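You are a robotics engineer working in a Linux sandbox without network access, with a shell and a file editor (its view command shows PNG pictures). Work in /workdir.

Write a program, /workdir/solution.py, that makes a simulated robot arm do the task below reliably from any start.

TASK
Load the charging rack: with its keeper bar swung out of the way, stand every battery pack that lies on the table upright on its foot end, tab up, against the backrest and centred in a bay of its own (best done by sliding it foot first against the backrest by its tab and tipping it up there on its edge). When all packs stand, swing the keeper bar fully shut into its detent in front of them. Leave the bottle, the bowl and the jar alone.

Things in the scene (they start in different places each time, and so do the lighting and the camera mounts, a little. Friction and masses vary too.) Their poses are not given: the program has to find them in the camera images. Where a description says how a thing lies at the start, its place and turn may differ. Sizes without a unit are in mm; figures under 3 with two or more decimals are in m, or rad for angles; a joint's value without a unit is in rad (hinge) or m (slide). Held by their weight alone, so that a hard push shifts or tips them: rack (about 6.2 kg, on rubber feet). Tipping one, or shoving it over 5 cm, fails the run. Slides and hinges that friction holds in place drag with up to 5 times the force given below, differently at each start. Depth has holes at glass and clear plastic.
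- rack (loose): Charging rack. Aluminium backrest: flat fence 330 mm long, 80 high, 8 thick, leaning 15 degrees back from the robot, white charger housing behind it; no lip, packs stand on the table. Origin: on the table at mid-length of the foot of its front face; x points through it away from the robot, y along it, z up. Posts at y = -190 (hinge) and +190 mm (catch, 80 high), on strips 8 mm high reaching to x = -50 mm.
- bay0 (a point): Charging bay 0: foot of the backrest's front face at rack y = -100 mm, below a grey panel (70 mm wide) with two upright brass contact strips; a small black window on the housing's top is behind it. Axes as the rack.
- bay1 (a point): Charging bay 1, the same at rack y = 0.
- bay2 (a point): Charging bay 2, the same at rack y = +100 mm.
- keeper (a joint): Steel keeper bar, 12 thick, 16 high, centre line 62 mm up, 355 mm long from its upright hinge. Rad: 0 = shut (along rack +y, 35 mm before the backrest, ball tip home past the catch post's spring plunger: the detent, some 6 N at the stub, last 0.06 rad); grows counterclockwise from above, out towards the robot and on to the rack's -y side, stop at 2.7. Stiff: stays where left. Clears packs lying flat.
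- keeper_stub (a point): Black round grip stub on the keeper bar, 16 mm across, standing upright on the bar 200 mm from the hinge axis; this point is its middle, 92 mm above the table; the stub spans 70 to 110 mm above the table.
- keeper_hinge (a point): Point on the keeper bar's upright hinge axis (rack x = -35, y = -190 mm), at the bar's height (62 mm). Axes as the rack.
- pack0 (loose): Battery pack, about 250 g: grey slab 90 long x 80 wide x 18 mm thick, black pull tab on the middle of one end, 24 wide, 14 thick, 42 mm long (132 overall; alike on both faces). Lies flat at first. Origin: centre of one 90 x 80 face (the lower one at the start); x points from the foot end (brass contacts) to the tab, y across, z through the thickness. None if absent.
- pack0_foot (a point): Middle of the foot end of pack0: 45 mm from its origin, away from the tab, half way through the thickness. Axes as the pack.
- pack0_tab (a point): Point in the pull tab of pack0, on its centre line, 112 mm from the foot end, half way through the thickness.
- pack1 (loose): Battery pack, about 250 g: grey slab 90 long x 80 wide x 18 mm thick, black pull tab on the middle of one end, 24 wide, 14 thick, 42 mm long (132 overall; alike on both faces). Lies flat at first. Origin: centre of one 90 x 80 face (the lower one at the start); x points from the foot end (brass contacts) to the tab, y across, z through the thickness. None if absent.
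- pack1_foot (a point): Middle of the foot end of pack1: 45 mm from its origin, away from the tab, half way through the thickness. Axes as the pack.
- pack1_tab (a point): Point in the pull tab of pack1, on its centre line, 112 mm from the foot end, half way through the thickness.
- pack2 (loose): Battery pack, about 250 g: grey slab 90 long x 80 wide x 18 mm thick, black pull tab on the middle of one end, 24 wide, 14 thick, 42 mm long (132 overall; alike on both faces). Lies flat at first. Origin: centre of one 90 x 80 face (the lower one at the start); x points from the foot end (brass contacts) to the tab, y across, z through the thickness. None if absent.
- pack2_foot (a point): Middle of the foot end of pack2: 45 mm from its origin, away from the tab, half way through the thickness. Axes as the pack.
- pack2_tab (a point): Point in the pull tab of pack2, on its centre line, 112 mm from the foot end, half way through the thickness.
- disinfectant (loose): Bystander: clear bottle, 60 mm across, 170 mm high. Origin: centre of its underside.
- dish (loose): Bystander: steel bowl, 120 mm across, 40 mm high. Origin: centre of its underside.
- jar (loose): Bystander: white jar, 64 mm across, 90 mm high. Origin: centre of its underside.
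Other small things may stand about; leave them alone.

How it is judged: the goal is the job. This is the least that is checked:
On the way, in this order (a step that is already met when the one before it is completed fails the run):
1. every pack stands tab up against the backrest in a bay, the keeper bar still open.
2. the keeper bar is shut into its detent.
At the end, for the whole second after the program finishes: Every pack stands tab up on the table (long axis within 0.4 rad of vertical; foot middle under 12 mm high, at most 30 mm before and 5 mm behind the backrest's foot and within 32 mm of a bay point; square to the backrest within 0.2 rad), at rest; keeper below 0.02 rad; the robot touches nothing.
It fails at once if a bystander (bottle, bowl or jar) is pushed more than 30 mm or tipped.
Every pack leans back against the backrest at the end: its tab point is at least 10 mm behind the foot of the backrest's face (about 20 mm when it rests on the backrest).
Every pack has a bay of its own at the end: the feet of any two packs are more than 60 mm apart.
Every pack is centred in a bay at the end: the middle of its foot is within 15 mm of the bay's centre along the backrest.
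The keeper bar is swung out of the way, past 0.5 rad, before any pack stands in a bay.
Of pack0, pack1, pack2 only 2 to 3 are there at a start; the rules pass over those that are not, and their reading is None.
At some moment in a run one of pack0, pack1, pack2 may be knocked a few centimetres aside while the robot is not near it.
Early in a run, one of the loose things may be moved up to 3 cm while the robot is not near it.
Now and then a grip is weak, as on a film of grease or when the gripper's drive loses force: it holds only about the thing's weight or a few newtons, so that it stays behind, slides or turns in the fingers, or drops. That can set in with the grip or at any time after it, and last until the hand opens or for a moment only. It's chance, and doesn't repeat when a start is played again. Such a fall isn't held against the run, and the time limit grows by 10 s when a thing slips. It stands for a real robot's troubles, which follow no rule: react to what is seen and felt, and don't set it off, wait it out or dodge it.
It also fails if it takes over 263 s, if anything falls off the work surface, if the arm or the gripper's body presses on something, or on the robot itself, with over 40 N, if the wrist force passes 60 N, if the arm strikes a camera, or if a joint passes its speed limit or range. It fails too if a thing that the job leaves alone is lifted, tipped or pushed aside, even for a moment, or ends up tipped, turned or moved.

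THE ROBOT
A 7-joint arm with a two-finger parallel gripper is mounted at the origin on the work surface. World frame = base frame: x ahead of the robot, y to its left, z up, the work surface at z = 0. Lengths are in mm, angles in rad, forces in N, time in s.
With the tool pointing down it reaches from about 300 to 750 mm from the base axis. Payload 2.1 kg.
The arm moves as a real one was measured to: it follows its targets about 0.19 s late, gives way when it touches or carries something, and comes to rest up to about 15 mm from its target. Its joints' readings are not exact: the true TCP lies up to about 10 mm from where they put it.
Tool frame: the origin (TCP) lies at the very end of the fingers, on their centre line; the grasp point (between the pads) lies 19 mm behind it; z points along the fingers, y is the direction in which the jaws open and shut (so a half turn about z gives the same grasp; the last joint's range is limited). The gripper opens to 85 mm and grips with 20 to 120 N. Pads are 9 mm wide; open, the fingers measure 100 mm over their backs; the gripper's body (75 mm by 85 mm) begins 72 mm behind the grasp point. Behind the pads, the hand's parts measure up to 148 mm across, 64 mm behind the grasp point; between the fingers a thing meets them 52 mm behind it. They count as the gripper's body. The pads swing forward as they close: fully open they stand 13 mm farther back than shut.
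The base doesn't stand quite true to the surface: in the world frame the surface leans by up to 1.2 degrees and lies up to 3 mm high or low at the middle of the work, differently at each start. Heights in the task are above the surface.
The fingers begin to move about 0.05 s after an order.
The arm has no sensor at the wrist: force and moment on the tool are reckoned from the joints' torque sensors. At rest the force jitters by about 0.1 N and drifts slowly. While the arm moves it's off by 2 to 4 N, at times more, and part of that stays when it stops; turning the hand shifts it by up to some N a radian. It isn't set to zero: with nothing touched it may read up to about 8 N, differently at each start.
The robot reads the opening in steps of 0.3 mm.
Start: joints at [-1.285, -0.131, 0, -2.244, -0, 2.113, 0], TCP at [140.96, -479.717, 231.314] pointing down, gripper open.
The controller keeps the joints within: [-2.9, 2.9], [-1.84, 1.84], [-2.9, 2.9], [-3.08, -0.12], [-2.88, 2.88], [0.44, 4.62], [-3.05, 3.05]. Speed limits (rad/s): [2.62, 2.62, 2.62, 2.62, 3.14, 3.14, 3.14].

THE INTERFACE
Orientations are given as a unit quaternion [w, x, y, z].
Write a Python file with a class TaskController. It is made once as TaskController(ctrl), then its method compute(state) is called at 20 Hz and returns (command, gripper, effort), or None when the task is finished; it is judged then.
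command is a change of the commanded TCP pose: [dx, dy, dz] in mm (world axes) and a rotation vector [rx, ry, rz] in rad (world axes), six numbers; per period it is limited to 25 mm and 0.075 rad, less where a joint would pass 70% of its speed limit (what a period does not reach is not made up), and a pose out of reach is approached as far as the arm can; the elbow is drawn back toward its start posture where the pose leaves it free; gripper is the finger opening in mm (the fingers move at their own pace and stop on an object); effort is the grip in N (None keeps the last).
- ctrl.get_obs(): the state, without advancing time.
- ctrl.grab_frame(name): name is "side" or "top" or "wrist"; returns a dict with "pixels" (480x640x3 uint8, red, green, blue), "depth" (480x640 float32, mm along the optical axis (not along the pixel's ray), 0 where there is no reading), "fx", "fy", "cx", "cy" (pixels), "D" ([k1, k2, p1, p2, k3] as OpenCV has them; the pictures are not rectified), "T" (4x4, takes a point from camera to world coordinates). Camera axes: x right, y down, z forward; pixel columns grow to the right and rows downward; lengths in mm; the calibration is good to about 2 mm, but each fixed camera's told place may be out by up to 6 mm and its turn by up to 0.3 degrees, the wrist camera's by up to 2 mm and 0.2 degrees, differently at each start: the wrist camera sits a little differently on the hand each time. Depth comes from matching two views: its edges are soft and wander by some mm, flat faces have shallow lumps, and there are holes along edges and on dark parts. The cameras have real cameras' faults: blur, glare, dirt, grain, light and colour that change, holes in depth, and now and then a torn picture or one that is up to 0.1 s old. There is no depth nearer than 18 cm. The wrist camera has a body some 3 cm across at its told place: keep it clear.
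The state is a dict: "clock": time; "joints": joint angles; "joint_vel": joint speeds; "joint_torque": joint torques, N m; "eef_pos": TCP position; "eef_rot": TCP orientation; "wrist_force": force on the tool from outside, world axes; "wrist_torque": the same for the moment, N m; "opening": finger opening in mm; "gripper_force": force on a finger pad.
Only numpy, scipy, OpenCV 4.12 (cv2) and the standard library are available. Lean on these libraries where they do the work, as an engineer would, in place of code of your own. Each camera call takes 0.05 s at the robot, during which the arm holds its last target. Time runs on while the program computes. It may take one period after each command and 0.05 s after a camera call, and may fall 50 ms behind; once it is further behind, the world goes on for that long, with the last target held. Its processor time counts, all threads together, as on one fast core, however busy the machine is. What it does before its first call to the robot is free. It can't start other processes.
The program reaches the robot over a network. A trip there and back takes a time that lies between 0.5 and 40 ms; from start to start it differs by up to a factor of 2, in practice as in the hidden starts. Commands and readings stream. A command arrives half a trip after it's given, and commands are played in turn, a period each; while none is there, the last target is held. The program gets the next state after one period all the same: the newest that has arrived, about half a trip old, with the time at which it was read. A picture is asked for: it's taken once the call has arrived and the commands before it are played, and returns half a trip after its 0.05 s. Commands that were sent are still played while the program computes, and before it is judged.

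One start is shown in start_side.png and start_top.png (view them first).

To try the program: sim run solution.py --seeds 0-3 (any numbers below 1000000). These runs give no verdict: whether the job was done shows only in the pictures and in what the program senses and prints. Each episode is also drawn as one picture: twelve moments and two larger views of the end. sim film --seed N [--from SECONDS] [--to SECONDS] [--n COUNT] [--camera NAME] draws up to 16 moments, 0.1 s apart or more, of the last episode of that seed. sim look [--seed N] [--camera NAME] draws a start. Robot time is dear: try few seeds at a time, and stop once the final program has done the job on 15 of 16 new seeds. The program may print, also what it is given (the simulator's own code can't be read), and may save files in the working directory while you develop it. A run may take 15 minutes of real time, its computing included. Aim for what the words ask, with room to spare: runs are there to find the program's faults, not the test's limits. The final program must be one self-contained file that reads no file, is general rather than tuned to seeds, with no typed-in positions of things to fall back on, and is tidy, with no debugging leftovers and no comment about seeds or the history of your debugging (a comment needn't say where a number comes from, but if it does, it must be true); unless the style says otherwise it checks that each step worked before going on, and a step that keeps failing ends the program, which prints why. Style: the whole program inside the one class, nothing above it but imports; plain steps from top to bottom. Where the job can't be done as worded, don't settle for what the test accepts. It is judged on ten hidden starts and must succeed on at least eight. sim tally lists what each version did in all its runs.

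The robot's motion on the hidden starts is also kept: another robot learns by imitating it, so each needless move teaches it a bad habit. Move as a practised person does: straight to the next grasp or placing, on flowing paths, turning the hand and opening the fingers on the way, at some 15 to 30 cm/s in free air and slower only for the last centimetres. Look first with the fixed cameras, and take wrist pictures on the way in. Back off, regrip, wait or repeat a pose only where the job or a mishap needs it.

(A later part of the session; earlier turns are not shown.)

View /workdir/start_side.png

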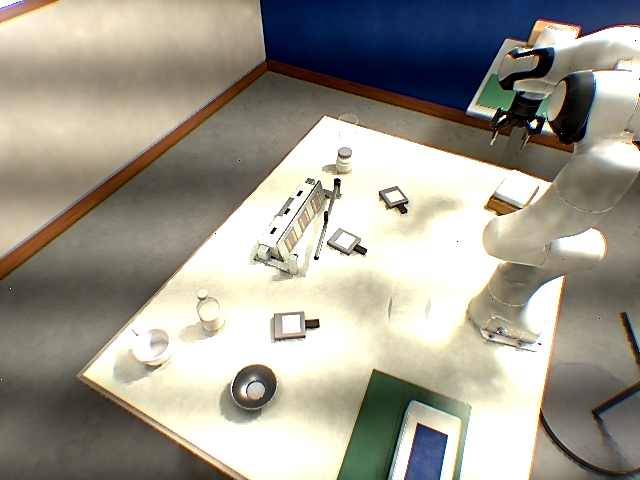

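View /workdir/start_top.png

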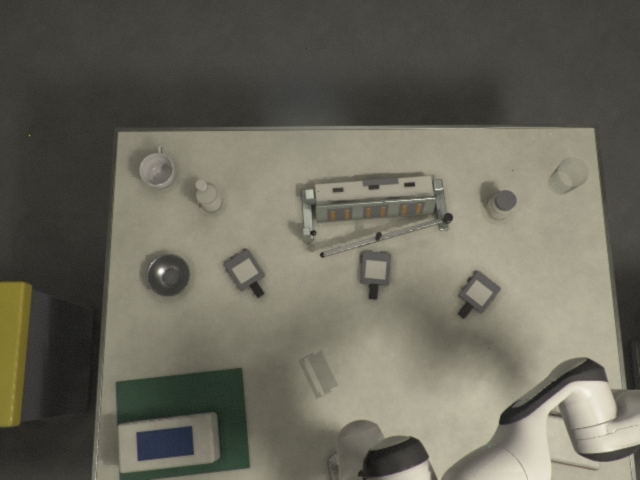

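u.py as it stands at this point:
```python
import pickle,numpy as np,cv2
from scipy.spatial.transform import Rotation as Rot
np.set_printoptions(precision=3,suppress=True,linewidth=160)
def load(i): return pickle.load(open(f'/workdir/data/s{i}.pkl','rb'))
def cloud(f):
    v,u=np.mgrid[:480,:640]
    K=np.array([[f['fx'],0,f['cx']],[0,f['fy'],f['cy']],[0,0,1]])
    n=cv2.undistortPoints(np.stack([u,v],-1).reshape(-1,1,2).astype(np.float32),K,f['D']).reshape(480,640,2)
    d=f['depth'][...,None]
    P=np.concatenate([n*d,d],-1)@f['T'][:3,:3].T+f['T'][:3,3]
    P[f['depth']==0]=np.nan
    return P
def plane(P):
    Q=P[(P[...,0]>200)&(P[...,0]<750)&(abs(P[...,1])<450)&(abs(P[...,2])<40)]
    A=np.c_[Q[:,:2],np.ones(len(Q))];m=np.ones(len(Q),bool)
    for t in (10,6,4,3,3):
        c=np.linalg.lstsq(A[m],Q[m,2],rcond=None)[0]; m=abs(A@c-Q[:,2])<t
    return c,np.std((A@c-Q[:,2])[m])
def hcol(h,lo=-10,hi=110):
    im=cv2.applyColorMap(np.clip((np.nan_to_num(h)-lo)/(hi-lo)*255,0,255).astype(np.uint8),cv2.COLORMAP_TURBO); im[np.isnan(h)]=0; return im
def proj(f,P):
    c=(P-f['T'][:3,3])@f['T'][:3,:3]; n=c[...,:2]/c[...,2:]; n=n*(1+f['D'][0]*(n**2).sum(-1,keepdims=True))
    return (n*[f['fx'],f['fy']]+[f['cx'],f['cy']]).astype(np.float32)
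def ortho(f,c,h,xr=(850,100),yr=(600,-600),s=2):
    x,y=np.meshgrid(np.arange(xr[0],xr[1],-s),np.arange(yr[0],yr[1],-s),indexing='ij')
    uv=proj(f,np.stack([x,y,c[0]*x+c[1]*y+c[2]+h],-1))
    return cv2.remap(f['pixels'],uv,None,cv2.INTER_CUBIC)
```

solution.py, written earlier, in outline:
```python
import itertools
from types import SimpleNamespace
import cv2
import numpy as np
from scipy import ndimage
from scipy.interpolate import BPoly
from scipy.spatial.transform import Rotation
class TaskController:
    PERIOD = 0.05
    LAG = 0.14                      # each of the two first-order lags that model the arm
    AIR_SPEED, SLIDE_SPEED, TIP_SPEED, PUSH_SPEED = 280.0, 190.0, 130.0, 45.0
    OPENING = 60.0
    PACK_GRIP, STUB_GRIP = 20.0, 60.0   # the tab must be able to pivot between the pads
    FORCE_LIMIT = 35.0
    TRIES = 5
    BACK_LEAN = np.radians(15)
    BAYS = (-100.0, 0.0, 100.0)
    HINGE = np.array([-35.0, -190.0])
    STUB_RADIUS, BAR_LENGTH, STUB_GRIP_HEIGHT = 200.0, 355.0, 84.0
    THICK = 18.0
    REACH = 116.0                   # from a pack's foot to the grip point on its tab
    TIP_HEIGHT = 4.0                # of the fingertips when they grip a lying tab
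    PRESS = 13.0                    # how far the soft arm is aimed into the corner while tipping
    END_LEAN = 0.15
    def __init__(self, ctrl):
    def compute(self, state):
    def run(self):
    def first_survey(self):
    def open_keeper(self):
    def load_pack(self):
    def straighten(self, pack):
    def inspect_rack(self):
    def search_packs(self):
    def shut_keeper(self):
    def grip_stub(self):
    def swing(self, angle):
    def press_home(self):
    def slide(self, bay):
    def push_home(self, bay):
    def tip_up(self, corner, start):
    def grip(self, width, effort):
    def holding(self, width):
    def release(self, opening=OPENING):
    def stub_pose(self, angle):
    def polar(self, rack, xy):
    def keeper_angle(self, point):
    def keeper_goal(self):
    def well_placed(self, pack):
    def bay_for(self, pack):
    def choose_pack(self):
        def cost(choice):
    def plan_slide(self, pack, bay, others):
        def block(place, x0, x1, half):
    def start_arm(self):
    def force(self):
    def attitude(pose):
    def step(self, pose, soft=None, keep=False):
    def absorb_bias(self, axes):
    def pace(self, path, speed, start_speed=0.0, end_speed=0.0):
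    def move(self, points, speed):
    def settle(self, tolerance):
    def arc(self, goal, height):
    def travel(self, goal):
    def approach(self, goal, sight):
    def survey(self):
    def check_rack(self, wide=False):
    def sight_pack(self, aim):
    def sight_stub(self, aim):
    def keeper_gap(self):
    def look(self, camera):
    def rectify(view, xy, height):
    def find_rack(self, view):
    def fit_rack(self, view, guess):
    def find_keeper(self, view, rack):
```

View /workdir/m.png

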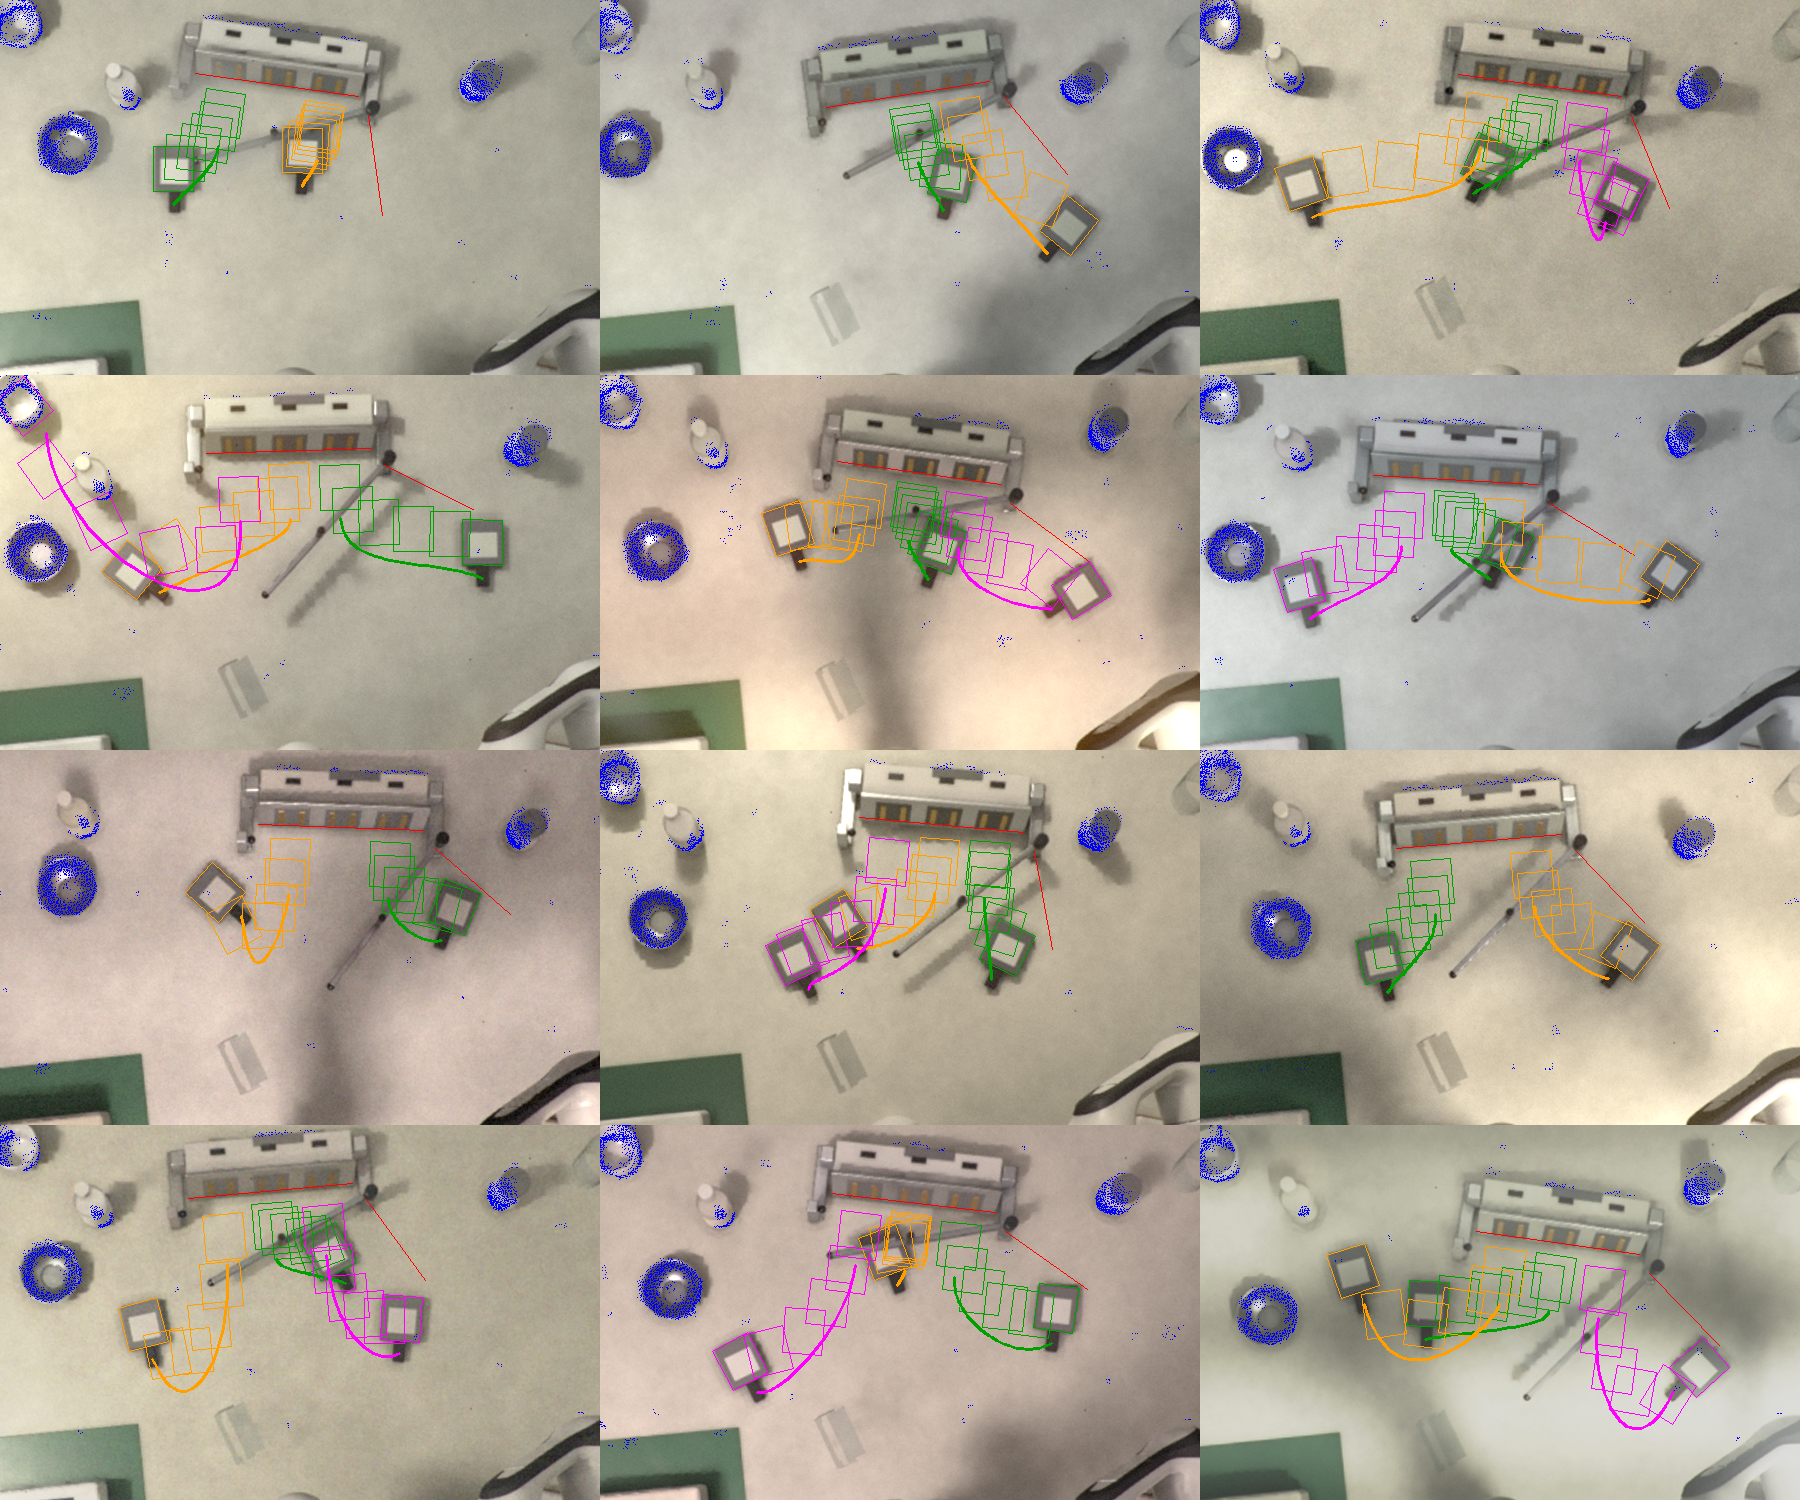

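```bash
cd /workdir; cat > t2.py <<'E'
from u import *
from solution import TaskController as TC
class C:
    def __init__(s,d): s.d=d
    def grab_frame(s,n): return s.d[n]
def rect(c,v,r):
    hs,ys=np.arange(80,0,-1.),np.arange(-220,221.)
    col,cl=c.rectify(v,c.to_world(r,c.grid(hs*np.tan(c.BACK_LEAN),ys)),hs[:,None])
    return np.clip(col[...,::-1]*(1 if col.mean()>140 else 1.6),0,255).astype(np.uint8)
R=[]
for i in range(12):
    d=load(i);c=TC(C(d));row=[]
    for n in('top','side'):
        v=c.look(n);g=c.find_rack(v);r=c.fit_rack(v,g);r=c.to_world(r,[0,c.to_local(r,g)[1],0]) if n=='side' else r;row.append(rect(c,v,r))
    R.append(np.hstack(row))
L,F=pickle.load(open('data/ex.pkl','rb'));row=[]
for k in 'bc':
    c.ctrl.d=F[k];v=c.look('wrist');row.append(rect(c,v,c.fit_rack(v,np.array([700,23,.04]))))
R.append(np.hstack(row))
cv2.imwrite('m.png',cv2.resize(np.vstack(R),None,fx=1.5,fy=1.5))
E
python3 t2.py
```

View /workdir/m.png

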